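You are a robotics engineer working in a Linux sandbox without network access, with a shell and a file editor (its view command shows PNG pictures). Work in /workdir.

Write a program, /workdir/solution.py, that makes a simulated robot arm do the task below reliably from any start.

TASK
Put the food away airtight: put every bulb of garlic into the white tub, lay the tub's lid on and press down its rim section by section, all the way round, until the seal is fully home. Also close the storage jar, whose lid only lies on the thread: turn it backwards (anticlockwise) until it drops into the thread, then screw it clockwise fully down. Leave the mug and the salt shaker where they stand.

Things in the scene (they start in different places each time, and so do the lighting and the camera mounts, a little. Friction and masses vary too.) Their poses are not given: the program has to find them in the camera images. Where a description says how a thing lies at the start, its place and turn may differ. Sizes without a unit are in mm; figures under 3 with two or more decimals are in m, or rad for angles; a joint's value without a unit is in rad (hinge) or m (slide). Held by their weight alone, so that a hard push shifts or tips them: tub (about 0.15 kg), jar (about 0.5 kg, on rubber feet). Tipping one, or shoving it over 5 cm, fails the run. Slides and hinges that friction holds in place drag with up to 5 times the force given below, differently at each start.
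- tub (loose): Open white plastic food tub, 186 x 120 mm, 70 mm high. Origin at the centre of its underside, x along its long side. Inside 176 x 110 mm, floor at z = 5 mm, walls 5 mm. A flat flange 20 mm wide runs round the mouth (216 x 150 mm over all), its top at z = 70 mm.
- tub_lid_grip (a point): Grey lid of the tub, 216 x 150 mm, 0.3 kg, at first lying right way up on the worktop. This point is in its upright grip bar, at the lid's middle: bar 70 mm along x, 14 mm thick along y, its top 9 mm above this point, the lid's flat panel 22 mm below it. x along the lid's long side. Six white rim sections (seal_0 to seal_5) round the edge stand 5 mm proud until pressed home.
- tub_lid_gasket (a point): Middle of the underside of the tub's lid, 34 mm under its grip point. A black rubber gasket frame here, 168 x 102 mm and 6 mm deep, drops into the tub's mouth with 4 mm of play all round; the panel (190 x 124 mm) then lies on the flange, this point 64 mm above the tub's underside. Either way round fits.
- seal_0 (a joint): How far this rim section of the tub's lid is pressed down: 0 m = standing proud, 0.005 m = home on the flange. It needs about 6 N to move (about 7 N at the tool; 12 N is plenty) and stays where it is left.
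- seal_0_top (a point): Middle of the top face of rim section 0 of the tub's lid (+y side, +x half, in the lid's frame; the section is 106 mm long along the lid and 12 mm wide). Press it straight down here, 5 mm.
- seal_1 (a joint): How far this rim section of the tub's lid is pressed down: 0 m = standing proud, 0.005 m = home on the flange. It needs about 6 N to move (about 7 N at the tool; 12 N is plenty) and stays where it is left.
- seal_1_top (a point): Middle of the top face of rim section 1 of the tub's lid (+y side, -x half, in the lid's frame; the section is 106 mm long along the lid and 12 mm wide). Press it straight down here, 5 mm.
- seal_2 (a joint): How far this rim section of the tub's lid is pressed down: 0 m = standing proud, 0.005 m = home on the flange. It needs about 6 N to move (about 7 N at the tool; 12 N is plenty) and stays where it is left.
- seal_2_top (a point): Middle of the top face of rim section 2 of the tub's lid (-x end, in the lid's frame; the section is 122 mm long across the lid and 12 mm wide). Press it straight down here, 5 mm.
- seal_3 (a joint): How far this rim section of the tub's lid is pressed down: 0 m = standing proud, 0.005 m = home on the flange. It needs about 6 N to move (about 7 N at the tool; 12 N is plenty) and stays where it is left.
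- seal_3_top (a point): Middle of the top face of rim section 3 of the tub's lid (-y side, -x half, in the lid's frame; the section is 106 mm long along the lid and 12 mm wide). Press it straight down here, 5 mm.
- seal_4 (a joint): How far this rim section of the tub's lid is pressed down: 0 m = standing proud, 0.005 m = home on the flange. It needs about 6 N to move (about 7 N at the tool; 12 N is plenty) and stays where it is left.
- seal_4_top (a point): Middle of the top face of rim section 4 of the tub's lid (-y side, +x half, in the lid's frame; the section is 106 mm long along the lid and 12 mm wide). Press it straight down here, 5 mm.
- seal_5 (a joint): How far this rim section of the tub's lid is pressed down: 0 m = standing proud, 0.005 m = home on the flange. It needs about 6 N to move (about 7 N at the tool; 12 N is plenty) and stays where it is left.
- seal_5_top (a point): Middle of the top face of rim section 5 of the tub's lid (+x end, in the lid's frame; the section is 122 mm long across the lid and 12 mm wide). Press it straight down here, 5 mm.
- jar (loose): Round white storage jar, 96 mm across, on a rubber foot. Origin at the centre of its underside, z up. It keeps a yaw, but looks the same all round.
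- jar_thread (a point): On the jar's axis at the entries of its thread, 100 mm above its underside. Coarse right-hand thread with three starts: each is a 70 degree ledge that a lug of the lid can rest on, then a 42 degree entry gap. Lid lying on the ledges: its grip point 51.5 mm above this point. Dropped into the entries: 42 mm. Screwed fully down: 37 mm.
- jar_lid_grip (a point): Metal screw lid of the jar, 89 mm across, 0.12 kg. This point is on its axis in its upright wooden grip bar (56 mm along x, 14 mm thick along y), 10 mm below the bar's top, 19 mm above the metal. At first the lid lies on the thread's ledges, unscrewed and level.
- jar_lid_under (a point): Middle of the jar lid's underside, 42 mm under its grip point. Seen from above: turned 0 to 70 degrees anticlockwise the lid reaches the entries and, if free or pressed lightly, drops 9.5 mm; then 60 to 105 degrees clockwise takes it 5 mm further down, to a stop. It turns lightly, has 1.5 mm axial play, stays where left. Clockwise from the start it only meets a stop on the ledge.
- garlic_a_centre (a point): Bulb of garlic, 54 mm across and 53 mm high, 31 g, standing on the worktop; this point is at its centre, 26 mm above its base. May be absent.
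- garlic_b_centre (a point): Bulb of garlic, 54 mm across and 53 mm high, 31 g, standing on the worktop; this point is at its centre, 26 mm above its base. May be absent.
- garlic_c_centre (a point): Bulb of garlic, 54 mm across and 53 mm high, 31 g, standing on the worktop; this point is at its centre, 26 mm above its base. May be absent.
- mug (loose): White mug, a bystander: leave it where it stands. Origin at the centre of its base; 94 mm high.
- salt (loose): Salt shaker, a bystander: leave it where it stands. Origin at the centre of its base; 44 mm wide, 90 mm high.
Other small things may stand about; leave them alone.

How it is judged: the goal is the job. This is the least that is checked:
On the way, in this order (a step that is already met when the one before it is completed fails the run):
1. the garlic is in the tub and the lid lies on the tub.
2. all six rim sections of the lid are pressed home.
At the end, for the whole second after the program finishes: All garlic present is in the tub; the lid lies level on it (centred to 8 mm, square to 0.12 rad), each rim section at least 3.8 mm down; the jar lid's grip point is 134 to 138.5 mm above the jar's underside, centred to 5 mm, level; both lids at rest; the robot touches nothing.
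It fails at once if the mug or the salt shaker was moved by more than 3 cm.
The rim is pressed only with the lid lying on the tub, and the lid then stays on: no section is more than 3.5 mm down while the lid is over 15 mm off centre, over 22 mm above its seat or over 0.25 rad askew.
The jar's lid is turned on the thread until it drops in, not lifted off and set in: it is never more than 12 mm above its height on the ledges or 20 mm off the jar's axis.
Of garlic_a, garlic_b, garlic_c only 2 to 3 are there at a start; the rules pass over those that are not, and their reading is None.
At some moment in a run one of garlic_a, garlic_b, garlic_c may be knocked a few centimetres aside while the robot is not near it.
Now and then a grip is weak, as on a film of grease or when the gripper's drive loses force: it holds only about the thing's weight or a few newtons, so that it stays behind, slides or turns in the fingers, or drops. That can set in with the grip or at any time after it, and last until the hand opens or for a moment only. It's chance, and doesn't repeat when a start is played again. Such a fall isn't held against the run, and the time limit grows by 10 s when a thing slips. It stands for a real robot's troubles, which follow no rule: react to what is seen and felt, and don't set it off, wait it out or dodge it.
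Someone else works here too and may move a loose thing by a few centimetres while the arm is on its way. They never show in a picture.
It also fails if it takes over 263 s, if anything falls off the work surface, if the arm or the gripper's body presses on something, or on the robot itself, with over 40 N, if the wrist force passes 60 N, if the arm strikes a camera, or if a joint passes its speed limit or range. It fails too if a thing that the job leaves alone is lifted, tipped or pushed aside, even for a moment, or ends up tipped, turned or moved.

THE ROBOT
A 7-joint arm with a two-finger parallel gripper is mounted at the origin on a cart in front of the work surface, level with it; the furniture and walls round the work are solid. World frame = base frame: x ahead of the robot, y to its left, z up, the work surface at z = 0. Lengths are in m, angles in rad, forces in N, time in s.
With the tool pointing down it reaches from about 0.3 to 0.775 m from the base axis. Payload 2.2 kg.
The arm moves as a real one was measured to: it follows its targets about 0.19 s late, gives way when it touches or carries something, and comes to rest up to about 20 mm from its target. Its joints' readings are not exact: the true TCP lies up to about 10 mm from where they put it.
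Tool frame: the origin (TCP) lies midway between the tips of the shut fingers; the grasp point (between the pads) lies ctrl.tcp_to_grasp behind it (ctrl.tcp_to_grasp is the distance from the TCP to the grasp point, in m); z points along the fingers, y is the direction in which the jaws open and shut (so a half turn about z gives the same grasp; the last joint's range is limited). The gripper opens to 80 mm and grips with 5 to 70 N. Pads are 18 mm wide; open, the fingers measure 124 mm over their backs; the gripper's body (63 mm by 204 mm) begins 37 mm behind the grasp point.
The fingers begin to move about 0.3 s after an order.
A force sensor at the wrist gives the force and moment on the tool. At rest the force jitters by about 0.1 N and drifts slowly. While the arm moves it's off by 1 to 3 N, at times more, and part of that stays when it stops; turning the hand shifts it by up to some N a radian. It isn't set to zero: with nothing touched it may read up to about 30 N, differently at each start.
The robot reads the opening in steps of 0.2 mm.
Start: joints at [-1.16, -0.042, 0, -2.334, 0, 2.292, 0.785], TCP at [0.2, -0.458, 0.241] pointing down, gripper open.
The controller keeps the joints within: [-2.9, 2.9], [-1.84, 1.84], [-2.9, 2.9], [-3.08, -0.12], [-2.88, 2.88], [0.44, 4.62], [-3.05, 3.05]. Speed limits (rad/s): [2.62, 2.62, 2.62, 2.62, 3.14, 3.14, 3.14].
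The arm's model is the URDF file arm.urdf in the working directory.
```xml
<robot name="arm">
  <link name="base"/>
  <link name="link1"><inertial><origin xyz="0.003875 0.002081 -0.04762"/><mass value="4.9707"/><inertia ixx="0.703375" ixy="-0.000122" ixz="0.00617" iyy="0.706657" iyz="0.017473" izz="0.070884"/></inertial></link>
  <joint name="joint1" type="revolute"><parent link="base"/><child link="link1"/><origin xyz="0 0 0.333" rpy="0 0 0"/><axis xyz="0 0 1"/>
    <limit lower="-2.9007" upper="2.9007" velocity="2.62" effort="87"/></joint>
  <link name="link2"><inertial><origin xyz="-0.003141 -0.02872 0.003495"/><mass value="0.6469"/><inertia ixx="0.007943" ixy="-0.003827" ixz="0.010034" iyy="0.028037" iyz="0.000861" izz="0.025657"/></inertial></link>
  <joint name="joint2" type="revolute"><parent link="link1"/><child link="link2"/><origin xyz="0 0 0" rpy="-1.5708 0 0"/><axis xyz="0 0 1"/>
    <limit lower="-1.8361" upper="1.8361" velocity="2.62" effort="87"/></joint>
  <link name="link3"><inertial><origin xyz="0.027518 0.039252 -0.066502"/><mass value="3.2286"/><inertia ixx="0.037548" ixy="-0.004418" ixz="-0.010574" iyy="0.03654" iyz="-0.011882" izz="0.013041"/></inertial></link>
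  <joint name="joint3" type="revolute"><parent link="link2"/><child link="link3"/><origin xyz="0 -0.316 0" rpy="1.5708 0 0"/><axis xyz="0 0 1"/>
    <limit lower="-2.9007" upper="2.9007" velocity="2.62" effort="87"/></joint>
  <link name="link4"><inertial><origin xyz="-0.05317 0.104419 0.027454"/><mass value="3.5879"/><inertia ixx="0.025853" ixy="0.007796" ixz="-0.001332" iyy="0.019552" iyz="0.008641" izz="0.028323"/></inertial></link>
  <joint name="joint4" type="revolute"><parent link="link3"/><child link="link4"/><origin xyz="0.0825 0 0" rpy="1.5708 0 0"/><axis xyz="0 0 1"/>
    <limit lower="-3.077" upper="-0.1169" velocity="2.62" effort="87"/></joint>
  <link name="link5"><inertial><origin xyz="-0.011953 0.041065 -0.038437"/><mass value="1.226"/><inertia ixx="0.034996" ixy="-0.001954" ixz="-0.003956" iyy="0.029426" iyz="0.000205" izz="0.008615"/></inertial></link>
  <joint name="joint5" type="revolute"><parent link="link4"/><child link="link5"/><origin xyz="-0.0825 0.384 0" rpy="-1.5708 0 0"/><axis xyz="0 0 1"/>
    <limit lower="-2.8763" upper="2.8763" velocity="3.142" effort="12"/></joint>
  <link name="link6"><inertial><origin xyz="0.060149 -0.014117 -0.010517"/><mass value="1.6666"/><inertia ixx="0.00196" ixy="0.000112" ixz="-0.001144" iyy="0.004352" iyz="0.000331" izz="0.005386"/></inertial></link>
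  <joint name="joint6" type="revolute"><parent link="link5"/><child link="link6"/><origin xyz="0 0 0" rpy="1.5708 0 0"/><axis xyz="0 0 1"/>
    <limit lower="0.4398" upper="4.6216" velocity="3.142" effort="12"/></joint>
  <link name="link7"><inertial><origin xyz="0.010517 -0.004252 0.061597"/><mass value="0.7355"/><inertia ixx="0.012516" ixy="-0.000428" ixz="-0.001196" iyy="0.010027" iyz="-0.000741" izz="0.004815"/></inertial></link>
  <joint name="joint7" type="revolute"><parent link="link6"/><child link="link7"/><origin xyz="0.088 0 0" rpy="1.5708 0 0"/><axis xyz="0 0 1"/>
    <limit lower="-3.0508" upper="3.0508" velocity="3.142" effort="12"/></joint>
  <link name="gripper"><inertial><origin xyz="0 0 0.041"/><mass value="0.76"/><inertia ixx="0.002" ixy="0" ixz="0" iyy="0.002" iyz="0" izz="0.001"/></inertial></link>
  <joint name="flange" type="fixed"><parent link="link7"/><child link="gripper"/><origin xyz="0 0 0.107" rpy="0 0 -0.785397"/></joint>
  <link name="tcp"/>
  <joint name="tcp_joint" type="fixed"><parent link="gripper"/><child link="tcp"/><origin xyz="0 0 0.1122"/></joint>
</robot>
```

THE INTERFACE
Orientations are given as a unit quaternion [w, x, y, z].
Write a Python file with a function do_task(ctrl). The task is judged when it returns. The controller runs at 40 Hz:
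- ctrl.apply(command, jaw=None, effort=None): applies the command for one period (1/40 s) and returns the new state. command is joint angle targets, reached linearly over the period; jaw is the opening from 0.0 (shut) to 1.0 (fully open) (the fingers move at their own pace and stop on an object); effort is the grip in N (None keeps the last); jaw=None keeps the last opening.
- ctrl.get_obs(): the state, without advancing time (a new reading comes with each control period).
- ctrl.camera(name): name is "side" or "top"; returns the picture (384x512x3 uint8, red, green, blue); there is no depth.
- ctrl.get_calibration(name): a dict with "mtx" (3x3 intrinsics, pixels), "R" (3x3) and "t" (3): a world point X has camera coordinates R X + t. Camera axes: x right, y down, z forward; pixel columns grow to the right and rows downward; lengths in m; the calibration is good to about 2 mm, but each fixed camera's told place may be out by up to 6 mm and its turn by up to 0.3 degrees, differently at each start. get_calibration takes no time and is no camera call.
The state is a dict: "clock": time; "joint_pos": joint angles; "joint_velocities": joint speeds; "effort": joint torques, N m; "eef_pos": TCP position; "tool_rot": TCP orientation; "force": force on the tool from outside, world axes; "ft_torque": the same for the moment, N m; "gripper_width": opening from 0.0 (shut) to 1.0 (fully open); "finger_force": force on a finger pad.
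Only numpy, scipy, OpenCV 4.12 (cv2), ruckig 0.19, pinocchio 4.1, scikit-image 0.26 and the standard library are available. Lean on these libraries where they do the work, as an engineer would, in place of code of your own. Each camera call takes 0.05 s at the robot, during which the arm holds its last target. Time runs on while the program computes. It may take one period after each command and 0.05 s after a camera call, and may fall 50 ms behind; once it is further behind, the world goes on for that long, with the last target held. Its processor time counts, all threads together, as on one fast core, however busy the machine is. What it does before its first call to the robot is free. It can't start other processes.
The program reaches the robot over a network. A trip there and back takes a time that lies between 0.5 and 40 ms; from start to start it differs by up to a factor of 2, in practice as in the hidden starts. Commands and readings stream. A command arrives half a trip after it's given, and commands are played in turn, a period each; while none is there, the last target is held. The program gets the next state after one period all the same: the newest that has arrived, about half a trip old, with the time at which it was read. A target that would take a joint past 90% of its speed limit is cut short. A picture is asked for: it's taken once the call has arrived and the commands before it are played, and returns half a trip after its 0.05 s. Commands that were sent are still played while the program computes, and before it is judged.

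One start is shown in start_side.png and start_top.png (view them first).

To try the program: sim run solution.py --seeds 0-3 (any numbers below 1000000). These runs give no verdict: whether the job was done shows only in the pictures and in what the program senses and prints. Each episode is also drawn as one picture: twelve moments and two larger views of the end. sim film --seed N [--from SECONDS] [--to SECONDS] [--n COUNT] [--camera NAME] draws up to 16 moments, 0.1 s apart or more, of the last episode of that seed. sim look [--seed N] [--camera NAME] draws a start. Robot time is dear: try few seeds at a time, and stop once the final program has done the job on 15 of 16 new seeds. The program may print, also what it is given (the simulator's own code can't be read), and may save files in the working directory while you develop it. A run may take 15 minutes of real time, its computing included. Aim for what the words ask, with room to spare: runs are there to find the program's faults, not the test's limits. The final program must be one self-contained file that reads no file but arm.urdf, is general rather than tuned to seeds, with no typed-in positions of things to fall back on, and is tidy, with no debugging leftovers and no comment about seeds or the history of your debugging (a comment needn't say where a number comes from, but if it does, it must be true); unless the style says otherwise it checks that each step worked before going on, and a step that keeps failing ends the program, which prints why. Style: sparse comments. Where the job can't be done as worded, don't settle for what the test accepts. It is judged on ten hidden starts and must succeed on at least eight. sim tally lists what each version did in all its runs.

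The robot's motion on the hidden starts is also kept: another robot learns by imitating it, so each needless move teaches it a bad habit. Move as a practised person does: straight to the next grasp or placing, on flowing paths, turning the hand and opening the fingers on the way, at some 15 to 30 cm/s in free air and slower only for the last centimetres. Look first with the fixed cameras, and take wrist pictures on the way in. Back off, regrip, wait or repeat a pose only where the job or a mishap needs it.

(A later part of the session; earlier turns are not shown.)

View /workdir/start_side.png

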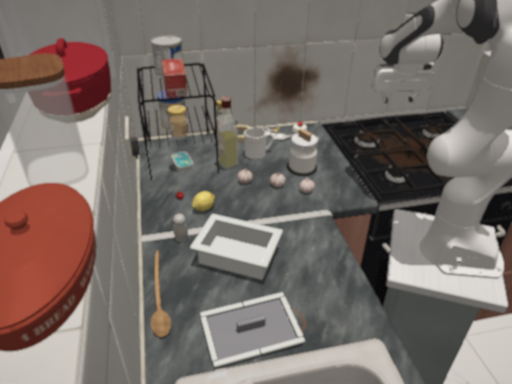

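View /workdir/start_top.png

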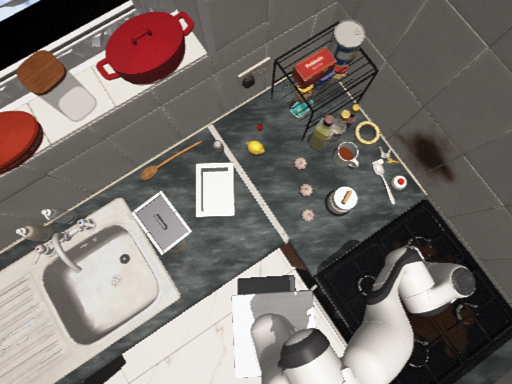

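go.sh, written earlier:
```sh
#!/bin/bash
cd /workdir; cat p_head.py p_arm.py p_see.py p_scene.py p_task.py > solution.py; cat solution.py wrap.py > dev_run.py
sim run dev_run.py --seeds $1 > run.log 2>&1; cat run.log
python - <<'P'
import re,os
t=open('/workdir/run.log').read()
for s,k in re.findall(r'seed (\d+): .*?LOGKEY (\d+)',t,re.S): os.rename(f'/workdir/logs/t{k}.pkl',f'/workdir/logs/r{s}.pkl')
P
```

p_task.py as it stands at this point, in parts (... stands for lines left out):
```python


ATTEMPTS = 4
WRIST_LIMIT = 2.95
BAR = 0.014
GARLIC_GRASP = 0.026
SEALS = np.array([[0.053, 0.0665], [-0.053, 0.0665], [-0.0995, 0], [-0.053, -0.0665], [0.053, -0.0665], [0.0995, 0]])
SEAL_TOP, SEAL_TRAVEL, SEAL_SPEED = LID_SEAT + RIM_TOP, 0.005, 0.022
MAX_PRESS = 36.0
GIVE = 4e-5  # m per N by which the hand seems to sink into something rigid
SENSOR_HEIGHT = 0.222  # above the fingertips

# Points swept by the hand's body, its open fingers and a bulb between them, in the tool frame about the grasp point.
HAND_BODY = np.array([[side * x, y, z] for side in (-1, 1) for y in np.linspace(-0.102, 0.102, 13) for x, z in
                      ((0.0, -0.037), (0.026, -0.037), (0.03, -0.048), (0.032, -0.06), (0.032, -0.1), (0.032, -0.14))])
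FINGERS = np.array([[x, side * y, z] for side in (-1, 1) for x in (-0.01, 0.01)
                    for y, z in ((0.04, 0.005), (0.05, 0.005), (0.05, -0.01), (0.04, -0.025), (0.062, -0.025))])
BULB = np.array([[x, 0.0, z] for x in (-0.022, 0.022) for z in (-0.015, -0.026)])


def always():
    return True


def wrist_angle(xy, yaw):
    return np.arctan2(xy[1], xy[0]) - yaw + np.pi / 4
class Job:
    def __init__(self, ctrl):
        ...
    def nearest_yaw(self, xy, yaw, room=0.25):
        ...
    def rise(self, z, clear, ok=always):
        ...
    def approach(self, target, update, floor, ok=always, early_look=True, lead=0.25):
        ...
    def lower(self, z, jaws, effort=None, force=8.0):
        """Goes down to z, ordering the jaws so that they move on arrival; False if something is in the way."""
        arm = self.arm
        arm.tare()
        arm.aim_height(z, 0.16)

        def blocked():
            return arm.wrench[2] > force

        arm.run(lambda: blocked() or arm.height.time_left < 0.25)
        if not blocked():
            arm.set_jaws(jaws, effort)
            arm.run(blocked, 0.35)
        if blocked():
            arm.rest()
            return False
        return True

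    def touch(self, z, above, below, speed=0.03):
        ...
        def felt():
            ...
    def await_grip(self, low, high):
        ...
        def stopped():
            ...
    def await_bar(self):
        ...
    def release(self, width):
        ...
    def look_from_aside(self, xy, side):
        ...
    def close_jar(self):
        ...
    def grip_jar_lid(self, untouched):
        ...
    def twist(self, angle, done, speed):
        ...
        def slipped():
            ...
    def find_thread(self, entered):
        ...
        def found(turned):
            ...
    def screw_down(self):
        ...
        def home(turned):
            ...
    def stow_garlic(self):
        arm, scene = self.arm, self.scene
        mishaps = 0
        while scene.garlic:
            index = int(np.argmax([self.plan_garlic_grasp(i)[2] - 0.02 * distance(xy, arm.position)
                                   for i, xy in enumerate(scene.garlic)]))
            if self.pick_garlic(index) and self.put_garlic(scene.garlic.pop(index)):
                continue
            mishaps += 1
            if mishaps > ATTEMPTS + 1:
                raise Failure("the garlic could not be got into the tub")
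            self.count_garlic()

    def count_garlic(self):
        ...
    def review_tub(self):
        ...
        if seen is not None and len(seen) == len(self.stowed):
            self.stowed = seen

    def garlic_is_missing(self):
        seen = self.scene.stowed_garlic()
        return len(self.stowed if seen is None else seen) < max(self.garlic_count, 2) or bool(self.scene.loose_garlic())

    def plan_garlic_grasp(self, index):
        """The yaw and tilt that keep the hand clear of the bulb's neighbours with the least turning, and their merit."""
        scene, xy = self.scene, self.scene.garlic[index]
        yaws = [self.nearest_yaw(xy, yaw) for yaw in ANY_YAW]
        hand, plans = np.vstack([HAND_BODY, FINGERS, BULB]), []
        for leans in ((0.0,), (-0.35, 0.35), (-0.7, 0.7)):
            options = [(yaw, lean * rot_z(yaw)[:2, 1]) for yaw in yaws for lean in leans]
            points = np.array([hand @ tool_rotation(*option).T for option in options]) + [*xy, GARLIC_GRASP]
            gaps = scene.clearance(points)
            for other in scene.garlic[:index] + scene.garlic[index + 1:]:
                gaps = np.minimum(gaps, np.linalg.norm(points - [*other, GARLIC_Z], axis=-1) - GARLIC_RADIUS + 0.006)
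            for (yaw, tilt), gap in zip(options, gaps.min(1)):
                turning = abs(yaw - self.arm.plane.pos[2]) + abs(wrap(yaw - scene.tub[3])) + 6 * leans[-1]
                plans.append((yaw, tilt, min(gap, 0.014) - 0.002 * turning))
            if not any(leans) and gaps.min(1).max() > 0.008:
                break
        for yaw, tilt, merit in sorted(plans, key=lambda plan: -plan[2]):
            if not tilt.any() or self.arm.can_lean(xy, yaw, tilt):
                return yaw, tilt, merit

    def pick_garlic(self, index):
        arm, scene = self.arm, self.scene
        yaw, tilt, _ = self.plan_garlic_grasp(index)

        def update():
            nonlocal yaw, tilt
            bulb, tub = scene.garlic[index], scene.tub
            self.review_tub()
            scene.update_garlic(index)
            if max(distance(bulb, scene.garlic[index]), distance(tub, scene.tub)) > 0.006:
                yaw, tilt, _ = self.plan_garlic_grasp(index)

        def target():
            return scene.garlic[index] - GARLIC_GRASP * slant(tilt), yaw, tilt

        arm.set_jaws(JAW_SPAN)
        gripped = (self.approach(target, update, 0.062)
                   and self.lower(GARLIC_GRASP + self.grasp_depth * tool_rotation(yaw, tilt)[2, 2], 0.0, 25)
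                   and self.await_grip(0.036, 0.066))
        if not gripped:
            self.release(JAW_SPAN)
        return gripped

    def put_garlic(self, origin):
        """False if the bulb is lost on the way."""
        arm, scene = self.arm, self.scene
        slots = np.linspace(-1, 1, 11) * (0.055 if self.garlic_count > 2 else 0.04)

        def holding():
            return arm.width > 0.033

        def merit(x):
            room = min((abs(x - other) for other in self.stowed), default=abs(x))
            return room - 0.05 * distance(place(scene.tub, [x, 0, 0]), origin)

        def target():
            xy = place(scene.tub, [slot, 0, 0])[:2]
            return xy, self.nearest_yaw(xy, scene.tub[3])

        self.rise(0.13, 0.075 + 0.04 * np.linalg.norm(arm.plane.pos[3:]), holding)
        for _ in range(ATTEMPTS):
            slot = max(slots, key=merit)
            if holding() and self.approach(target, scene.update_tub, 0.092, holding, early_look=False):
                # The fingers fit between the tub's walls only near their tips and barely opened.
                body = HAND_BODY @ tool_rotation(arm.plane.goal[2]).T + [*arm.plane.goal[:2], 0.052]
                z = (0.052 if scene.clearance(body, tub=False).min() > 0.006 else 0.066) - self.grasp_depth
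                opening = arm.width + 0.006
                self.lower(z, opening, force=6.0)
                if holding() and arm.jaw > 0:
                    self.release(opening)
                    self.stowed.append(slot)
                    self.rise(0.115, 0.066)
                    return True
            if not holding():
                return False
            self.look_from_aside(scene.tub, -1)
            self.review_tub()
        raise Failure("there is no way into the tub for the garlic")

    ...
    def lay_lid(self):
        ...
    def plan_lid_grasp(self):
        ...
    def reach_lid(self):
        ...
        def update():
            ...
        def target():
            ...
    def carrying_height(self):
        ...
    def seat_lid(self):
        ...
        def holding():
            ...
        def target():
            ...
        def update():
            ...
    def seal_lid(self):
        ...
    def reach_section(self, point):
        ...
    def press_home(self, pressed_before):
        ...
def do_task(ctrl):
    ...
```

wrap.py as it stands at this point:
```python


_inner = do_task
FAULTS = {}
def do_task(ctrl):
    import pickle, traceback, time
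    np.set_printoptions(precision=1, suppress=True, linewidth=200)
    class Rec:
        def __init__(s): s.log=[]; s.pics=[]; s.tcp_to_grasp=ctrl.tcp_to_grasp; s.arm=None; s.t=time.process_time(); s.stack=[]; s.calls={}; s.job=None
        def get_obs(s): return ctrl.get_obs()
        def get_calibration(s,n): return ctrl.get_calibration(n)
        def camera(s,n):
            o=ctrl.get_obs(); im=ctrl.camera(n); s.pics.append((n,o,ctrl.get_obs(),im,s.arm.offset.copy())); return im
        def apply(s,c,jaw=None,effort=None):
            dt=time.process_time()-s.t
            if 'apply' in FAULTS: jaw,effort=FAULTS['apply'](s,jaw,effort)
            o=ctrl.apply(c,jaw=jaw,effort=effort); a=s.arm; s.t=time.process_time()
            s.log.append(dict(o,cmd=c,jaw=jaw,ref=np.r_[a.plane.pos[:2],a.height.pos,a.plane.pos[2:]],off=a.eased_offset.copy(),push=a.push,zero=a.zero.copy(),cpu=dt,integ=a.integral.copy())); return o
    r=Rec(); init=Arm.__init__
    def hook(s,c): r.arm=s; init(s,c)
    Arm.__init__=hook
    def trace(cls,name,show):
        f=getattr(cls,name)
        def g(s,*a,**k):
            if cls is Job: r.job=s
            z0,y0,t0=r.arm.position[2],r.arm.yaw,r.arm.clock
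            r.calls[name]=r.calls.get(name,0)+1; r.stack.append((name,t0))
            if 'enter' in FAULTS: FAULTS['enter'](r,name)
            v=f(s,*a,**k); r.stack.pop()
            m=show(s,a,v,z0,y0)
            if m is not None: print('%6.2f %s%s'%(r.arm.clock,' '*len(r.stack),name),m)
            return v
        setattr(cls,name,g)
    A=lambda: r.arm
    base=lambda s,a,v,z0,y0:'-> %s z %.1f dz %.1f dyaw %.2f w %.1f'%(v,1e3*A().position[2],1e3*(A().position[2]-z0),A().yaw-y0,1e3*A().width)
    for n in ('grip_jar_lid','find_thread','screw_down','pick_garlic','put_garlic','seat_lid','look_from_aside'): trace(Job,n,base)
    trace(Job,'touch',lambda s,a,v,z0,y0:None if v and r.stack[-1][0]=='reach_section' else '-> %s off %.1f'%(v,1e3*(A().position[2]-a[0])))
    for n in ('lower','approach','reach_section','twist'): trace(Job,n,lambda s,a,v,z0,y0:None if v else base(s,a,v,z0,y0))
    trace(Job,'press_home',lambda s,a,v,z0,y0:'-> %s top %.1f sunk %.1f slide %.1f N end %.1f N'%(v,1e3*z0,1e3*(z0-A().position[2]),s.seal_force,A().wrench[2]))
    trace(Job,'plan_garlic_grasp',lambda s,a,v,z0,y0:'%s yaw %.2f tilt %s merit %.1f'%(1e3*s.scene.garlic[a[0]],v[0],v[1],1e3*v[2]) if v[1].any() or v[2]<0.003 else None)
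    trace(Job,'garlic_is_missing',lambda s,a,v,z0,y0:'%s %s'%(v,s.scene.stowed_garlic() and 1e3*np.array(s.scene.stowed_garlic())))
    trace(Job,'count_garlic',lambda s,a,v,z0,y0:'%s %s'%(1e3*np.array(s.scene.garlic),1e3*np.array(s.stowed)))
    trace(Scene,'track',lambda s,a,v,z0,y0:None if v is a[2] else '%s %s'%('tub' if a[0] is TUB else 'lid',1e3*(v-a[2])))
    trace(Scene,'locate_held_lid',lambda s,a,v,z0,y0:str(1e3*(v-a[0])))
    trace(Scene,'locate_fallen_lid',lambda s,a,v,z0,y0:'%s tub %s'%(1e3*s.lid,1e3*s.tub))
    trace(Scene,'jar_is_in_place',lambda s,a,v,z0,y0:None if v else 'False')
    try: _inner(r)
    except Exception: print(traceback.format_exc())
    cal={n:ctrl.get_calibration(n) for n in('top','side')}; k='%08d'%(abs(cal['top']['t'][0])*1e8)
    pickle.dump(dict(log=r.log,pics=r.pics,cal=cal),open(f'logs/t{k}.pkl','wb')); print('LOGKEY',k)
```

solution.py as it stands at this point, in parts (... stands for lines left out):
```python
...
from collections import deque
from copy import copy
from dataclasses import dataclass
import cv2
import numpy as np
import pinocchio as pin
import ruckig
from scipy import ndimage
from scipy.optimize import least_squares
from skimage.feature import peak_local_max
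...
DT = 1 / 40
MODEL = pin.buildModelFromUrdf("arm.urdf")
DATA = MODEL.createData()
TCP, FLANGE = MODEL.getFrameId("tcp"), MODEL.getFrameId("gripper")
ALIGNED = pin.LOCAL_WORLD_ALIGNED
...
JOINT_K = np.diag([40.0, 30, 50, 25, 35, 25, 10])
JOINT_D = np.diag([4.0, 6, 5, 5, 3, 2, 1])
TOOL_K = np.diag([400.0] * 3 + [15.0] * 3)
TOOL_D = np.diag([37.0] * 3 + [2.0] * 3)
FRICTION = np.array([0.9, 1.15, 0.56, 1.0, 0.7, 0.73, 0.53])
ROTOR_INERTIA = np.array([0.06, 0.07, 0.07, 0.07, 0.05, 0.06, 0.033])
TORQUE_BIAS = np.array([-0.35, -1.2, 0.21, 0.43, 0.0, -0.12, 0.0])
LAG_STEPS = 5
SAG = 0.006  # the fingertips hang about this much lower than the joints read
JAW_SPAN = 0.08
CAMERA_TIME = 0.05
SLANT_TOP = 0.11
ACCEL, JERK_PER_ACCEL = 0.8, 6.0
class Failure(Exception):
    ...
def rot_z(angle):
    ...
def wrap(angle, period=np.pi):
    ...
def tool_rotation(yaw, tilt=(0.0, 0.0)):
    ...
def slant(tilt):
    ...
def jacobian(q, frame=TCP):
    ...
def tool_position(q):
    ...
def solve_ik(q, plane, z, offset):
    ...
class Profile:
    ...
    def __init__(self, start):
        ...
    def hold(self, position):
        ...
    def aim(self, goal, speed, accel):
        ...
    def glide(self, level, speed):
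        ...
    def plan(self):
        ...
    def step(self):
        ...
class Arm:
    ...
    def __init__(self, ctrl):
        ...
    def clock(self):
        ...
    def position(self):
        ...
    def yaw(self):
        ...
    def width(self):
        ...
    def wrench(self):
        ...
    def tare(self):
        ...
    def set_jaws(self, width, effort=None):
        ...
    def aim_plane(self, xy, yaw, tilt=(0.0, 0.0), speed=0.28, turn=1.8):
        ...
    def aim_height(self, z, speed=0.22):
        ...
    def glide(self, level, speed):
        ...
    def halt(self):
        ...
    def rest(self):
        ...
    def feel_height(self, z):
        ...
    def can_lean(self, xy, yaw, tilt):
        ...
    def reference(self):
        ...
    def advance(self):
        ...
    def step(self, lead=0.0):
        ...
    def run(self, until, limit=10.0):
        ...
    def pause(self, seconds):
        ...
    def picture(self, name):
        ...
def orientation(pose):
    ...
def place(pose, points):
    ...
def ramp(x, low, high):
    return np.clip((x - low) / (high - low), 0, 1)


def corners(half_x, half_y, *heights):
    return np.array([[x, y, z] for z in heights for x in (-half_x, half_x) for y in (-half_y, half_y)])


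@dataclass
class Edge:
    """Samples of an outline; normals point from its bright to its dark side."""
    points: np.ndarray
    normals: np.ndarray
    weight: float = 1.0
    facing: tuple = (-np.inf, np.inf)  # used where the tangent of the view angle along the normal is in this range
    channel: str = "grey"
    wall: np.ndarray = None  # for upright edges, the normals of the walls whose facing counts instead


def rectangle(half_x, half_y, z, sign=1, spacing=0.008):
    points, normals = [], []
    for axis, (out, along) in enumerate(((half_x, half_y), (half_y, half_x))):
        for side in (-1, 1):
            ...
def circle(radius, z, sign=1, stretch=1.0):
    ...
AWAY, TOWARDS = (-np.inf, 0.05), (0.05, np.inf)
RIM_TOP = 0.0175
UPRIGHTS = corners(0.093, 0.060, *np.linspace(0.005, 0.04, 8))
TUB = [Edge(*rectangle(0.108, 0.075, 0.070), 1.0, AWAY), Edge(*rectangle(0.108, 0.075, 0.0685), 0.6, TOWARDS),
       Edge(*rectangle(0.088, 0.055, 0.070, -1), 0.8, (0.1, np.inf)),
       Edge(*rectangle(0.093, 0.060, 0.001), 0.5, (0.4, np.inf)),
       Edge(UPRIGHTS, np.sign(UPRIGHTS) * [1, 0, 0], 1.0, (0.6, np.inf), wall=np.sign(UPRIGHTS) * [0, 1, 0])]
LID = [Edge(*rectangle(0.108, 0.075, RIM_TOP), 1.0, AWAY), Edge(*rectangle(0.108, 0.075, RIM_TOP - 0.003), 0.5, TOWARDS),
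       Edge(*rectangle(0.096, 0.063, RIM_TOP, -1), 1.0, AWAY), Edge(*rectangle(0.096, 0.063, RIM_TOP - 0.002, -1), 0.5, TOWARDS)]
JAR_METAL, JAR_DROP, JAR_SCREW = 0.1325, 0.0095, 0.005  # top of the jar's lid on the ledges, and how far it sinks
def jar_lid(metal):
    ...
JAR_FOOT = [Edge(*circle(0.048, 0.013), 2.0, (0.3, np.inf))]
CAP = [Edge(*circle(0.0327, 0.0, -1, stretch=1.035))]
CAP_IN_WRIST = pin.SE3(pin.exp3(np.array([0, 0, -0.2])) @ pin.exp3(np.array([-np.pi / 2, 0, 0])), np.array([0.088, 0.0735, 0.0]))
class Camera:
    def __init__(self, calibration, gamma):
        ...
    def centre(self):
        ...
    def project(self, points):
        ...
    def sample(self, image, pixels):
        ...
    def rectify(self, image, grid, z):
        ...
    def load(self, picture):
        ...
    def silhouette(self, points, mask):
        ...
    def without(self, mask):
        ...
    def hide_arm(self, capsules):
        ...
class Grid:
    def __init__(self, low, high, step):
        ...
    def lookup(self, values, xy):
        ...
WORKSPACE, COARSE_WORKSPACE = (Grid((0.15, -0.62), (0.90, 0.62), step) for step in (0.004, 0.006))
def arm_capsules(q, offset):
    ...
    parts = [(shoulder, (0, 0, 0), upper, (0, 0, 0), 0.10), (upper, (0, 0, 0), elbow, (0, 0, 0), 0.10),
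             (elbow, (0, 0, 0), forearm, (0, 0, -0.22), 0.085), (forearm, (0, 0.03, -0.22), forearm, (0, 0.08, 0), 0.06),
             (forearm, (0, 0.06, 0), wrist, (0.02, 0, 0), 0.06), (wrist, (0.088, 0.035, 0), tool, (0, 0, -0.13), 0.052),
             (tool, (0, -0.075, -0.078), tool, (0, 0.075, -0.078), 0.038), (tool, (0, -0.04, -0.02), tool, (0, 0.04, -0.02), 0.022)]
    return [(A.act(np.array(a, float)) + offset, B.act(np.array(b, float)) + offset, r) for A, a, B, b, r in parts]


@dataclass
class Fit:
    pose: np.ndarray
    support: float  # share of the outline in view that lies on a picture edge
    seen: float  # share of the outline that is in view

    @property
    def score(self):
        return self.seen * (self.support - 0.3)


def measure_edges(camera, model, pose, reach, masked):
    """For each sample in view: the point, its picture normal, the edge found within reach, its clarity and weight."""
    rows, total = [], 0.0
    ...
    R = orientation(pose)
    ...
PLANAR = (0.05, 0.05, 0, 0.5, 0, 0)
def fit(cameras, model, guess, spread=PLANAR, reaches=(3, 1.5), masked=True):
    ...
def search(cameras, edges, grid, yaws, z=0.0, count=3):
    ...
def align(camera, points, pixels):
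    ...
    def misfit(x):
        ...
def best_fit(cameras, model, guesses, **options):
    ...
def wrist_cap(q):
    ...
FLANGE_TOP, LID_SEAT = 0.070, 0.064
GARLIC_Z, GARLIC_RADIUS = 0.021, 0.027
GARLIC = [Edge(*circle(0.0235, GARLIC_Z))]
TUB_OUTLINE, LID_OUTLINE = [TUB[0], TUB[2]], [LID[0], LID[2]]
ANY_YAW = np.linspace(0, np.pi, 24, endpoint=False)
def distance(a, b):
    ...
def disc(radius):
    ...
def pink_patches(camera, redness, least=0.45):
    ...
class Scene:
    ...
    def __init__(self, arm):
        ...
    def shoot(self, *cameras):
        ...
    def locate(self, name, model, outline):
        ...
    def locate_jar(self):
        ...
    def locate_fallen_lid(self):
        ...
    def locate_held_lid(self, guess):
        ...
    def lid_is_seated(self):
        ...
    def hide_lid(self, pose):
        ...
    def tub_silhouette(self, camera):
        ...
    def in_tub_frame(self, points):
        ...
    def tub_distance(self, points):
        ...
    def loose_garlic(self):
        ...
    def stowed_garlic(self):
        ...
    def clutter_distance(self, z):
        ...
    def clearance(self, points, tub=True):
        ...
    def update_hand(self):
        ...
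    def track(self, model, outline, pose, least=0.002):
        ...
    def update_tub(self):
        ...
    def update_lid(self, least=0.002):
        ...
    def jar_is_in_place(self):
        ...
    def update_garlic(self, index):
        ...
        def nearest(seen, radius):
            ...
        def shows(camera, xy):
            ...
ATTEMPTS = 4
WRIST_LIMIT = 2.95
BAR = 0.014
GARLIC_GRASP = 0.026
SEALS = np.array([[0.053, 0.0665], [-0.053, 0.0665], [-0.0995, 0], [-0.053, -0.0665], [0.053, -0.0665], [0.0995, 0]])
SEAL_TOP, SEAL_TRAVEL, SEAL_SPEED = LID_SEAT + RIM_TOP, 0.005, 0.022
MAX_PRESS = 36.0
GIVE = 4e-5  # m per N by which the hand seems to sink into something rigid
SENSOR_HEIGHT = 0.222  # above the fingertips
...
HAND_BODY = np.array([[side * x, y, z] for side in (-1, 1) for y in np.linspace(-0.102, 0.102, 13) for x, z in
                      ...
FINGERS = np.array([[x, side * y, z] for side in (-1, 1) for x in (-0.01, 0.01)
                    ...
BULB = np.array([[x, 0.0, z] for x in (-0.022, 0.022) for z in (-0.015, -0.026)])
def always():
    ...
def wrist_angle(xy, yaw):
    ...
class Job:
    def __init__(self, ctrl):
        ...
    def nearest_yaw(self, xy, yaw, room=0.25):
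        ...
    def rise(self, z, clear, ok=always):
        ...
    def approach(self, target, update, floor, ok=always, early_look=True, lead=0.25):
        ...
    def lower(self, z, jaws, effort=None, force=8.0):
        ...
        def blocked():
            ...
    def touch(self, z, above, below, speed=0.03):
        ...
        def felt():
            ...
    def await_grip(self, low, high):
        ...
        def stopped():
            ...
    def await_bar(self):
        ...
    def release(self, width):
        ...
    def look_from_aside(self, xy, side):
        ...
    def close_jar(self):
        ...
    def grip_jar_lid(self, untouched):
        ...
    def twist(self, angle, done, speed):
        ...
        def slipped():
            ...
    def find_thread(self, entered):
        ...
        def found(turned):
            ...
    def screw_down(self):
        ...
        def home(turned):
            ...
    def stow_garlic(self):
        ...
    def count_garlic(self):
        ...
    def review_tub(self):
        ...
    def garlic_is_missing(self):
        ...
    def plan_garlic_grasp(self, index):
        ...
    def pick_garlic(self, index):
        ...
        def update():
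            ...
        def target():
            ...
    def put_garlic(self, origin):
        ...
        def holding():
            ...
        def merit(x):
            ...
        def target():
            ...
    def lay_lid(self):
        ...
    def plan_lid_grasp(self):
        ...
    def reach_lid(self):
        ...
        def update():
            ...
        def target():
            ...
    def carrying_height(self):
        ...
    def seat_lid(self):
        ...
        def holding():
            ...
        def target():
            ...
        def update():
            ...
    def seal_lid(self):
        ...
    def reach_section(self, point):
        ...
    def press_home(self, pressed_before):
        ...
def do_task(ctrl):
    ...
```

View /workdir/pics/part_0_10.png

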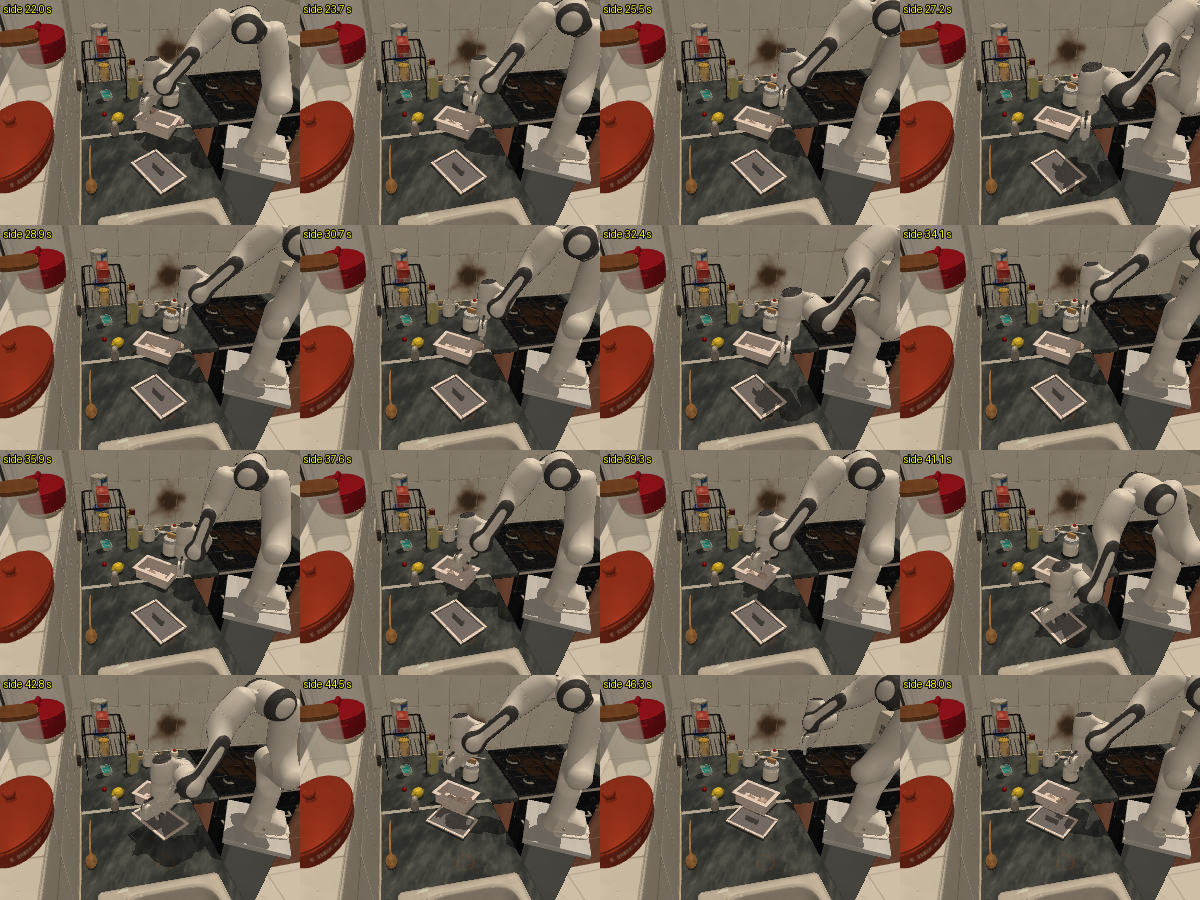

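```bash
cd /workdir && python - <<'E'
def sub(f,a,b,n=1):
    s=open(f).read(); assert s.count(a)==n,(f,a,s.count(a)); open(f,'w').write(s.replace(a,b))
f='p_task.py'
s=open(f).read(); a=s.index('    def plan_garlic_grasp'); b=s.index('    def put_garlic')
s=s[:a]+'''    def plan_garlic_grasp(self, index):
        """The grasp that keeps the hand clear of the bulb's neighbours with the least turning and leaning."""
        scene, xy = self.scene, self.scene.garlic[index]
        yaws = [self.nearest_yaw(xy, yaw) for yaw in ANY_YAW]
        hand, grasps = np.vstack([HAND_BODY, FINGERS, BULB]), []
        for z, lean, cost in GARLIC_GRASPS:
            tilts = [lean * rot_z(yaw)[:2, 1] for yaw in yaws]
            points = np.array([hand @ tool_rotation(yaw, tilt).T for yaw, tilt in zip(yaws, tilts)]) + [*xy, z]
            gaps = scene.clearance(points)
            for other in scene.garlic[:index] + scene.garlic[index + 1:]:
                gaps = np.minimum(gaps, np.linalg.norm(points - [*other, GARLIC_Z], axis=-1) - GARLIC_RADIUS + 0.006)
            for yaw, tilt, gap in zip(yaws, tilts, gaps.min(1)):
                turning = abs(yaw - self.arm.plane.pos[2]) + abs(wrap(yaw - scene.tub[3]))
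                grasps.append(Grasp(yaw, tilt, z, min(gap, 0.014) - 0.002 * turning - cost))
            if cost == 0 and gaps.min(1).max() > 0.008:
                break
        grasps.sort(key=lambda grasp: -grasp.merit)
        return next(g for g in grasps if not g.tilt.any() or self.arm.can_lean(xy, g.yaw, g.tilt))

    def pick_garlic(self, index):
        arm, scene = self.arm, self.scene
        grasp = self.plan_garlic_grasp(index)

        def update():
            nonlocal grasp
            bulb, tub = scene.garlic[index], scene.tub
            self.review_tub()
            scene.update_garlic(index)
            if max(distance(bulb, scene.garlic[index]), distance(tub, scene.tub)) > 0.006:
                grasp = self.plan_garlic_grasp(index)

        def target():
            return scene.garlic[index] - grasp.z * slant(grasp.tilt), grasp.yaw, grasp.tilt

        arm.set_jaws(JAW_SPAN)
        gripped = (self.approach(target, update, 0.062)
                   and self.lower(grasp.z - self.grasp_depth * np.cos(np.linalg.norm(grasp.tilt)), 0.0, 25)
                   and self.await_grip(0.036, 0.066))
        if not gripped:
            self.release(JAW_SPAN)
        return gripped

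'''+s[b:]
open(f,'w').write(s)
sub(f,"GARLIC_GRASP = 0.026\n",'''# Ways to take a bulb: the grasp point's height, the hand's lean, and the clearance it must gain to be worth it.
GARLIC_GRASPS = [(0.026, 0.0, 0.0), (0.033, 0.0, 0.002), (0.026, -0.35, 0.004), (0.026, 0.35, 0.004),
                 (0.026, -0.7, 0.008), (0.026, 0.7, 0.008)]
''')
sub(f,"def always():",'''@dataclass
class Grasp:
    yaw: float
    tilt: np.ndarray
    z: float
    merit: float


def always():''')
sub(f,"self.plan_garlic_grasp(i)[2] - 0.02","self.plan_garlic_grasp(i).merit - 0.02")
sub(f,'''        if not blocked():
            arm.set_jaws(jaws, effort)
            arm.run(blocked, 0.35)
        if blocked():
            arm.rest()
            return False
        return True
''','''        arrived = not blocked()
        if arrived:
            arm.set_jaws(jaws, effort)
        if arm.run(blocked, 0.35):
            arm.rest()
        return arrived
''')
sub(f,"False if something is in the way.","False if it is stopped well short.")
sub(f,'''                self.lower(z, opening, force=6.0)
                if holding() and arm.jaw > 0:
''','''                if self.lower(z, opening, force=6.0) and holding():
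''')
sub('wrap.py',"'%s yaw %.2f tilt %s merit %.1f'%(1e3*s.scene.garlic[a[0]],v[0],v[1],1e3*v[2]) if v[1].any() or v[2]<0.003 else None","'%s %s'%(1e3*s.scene.garlic[a[0]],v) if r.stack[-1:] and (v.tilt.any() or v.merit<0.003) else None")
E
cat > f2.py <<'E'

# injected faults: garlic drops near the tub, lid drops when partly over the tub
def _apply(r,jaw,effort):
    names=dict(r.stack); t=r.arm.clock
    if r.job is None: return jaw,effort
    sc=r.job.scene; d=distance(r.arm.position,sc.tub); odd=int(abs(sc.top.t[0])*1e8)%2
    if 'put_garlic' in names and r.calls['put_garlic']==1:
        if 'g' not in FAULTS and abs(sc.in_tub_frame(r.arm.position)[1])<0.215 and r.arm.position[2]>0.085: FAULTS['g']=t
        if t-FAULTS.get('g',-9)<0.2: return 0.9,effort
    if 'seat_lid' in names and r.calls['seat_lid']==1:
        if 'l' not in FAULTS and d<(0.19 if odd else 0.125): FAULTS['l']=t; print('drop at',d)
        if t-FAULTS.get('l',-9)<0.15: return 0.3,effort
    return jaw,effort
FAULTS['apply']=_apply
E
./go.sh 12-13 f2.py
```

```text
seed 12: ran (36.9 s, 0.3 s of it while the program computed)
  peaks (forces smoothed over 0.04 s; joint_speed as a share of its limit): {'wrist_N': 7.58, 'joint_speed': 0.47}; upsets: ['garlic_a knocked at 14.6 s']
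  printed:
      3.70  touch -> True off -1.0
      4.41 grip_jar_lid -> True z 123.6 dz -110.5 dyaw 2.83 w 13.8
      5.46 find_thread -> None z 123.4 dz -0.2 dyaw 0.60 w 13.8
      7.78 screw_down -> True z 118.5 dz -4.9 dyaw -1.86 w 13.8
     11.19 pick_garlic -> True z 17.2 dz -108.4 dyaw -0.19 w 51.1
     13.88 put_garlic -> False z 42.9 dz 25.6 dyaw -0.26 w 1.1
     16.33  look_from_aside -> None z 209.9 dz 167.1 dyaw 0.00 w 46.6
     16.33 count_garlic [[ 550.5 -100.7]
     [ 642.4 -101.3]] []
     20.23 pick_garlic -> True z 17.0 dz -193.0 dyaw -0.13 w 49.1
     23.26 put_garlic -> True z 50.0 dz 33.1 dyaw 0.13 w 55.0
     25.79 pick_garlic -> True z 16.5 dz -33.6 dyaw 0.00 w 50.2
     29.07 put_garlic -> True z 51.2 dz 34.8 dyaw -0.01 w 55.0
     30.43 garlic_is_missing True [ 57.2 -51.6]
     32.56  look_from_aside -> None z 210.5 dz 114.3 dyaw -0.01 w 45.0
     35.51  look_from_aside -> None z 210.7 dz 0.2 dyaw -0.00 w 45.0
    Stopped: a bulb of garlic is neither in the tub nor in sight
    LOGKEY 02088860
seed 13: ran (63.88 s, 0.82 s of it while the program computed)
  peaks (forces smoothed over 0.04 s; joint_speed as a share of its limit): {'wrist_N': 21.34, 'joint_speed': 0.56}; upsets: ['garlic_a was moved 32 mm at 7.9 s', 'garlic_a knocked at 62.3 s']
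  printed:
      3.06  touch -> True off 0.1
      3.77 grip_jar_lid -> True z 132.5 dz -101.6 dyaw -0.01 w 13.8
      6.04  twist -> False z 132.4 dz -0.1 dyaw 1.54 w 13.8
      6.19 find_thread -> None z 132.4 dz -0.1 dyaw 1.55 w 13.8
      8.57 screw_down -> True z 127.1 dz -5.3 dyaw -1.88 w 13.8
     12.00 pick_garlic -> True z 18.3 dz -111.0 dyaw 0.03 w 50.0
     13.84   track tub [  0.7   3.2   0.  -35.1   0.    0. ]
     13.84  approach -> False z 114.3 dz 60.0 dyaw 1.49 w 27.9
     13.84 put_garlic -> False z 114.3 dz 96.1 dyaw 1.49 w 27.9
     16.15  look_from_aside -> None z 210.3 dz 95.9 dyaw -0.01 w 0.4
     16.15 count_garlic [[ 667.4  -99.6]
     [ 453.1 -308.1]
     [ 524.9 -141.2]] []
     19.94 pick_garlic -> True z 17.0 dz -193.2 dyaw -0.03 w 50.4
     22.85 put_garlic -> True z 50.0 dz 33.0 dyaw -0.01 w 56.3
     25.14 pick_garlic -> True z 16.5 dz -33.5 dyaw -0.91 w 51.7
     28.23 put_garlic -> True z 51.4 dz 34.9 dyaw 0.92 w 57.6
     28.23  plan_garlic_grasp [ 453.1 -308.1] Grasp(yaw=np.float64(-0.39269908169872414), tilt=array([0., 0.]), z=0.026, merit=np.float64(-0.003187254210606306))
     31.27 pick_garlic -> True z 17.1 dz -34.4 dyaw -0.26 w 47.9
     34.80 put_garlic -> True z 50.6 dz 33.5 dyaw 0.26 w 53.9
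     36.19 garlic_is_missing False [ 56.  -49.3 -11.3]
    drop at 0.1844901144166625
     39.51   locate_held_lid [0. 0. 0. 0. 0. 0.]
     39.51  approach -> False z 108.7 dz 47.6 dyaw 0.99 w 0.4
     39.51 seat_lid -> False z 108.7 dz 87.9 dyaw 0.99 w 0.4
     42.47 look_from_aside -> None z 210.7 dz 102.2 dyaw 0.00 w 60.0
     42.47 locate_fallen_lid [ 534.1  117.4   71.7 2761.5   -3.9   -2.6] tub [ 529.7   59.     0.  3008.4    0.     0. ]
     42.47 track tub [-1.6 -6.6  0.  17.   0.   0. ]
     47.20   locate_held_lid [ 1.   2.6  0.2 -5.2 -6.3 -8. ]
     47.98  touch -> True off 1.8
     48.92 seat_lid -> True z 91.0 dz -1.2 dyaw 0.27 w 34.9
     51.25 press_home -> True top 82.2 sunk 6.4 slide 12.1 N end 18.3 N
     53.21 press_home -> True top 81.8 sunk 6.0 slide 12.7 N end 18.3 N
     55.22 press_home -> True top 80.8 sunk 4.9 slide 12.5 N end 16.7 N
     57.37 press_home -> True top 80.2 sunk 4.4 slide 12.4 N end 17.8 N
     59.50 press_home -> True top 80.6 sunk 4.7 slide 12.4 N end 15.9 N
     61.53 press_home -> True top 81.4 sunk 5.6 slide 13.1 N end 18.5 N
    Done.
    LOGKEY 06040107
seed 12 drawn, picture: /workdir/pics/film_37_12.png
seed 13 drawn, picture: /workdir/pics/film_37_13.png
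2 run
```

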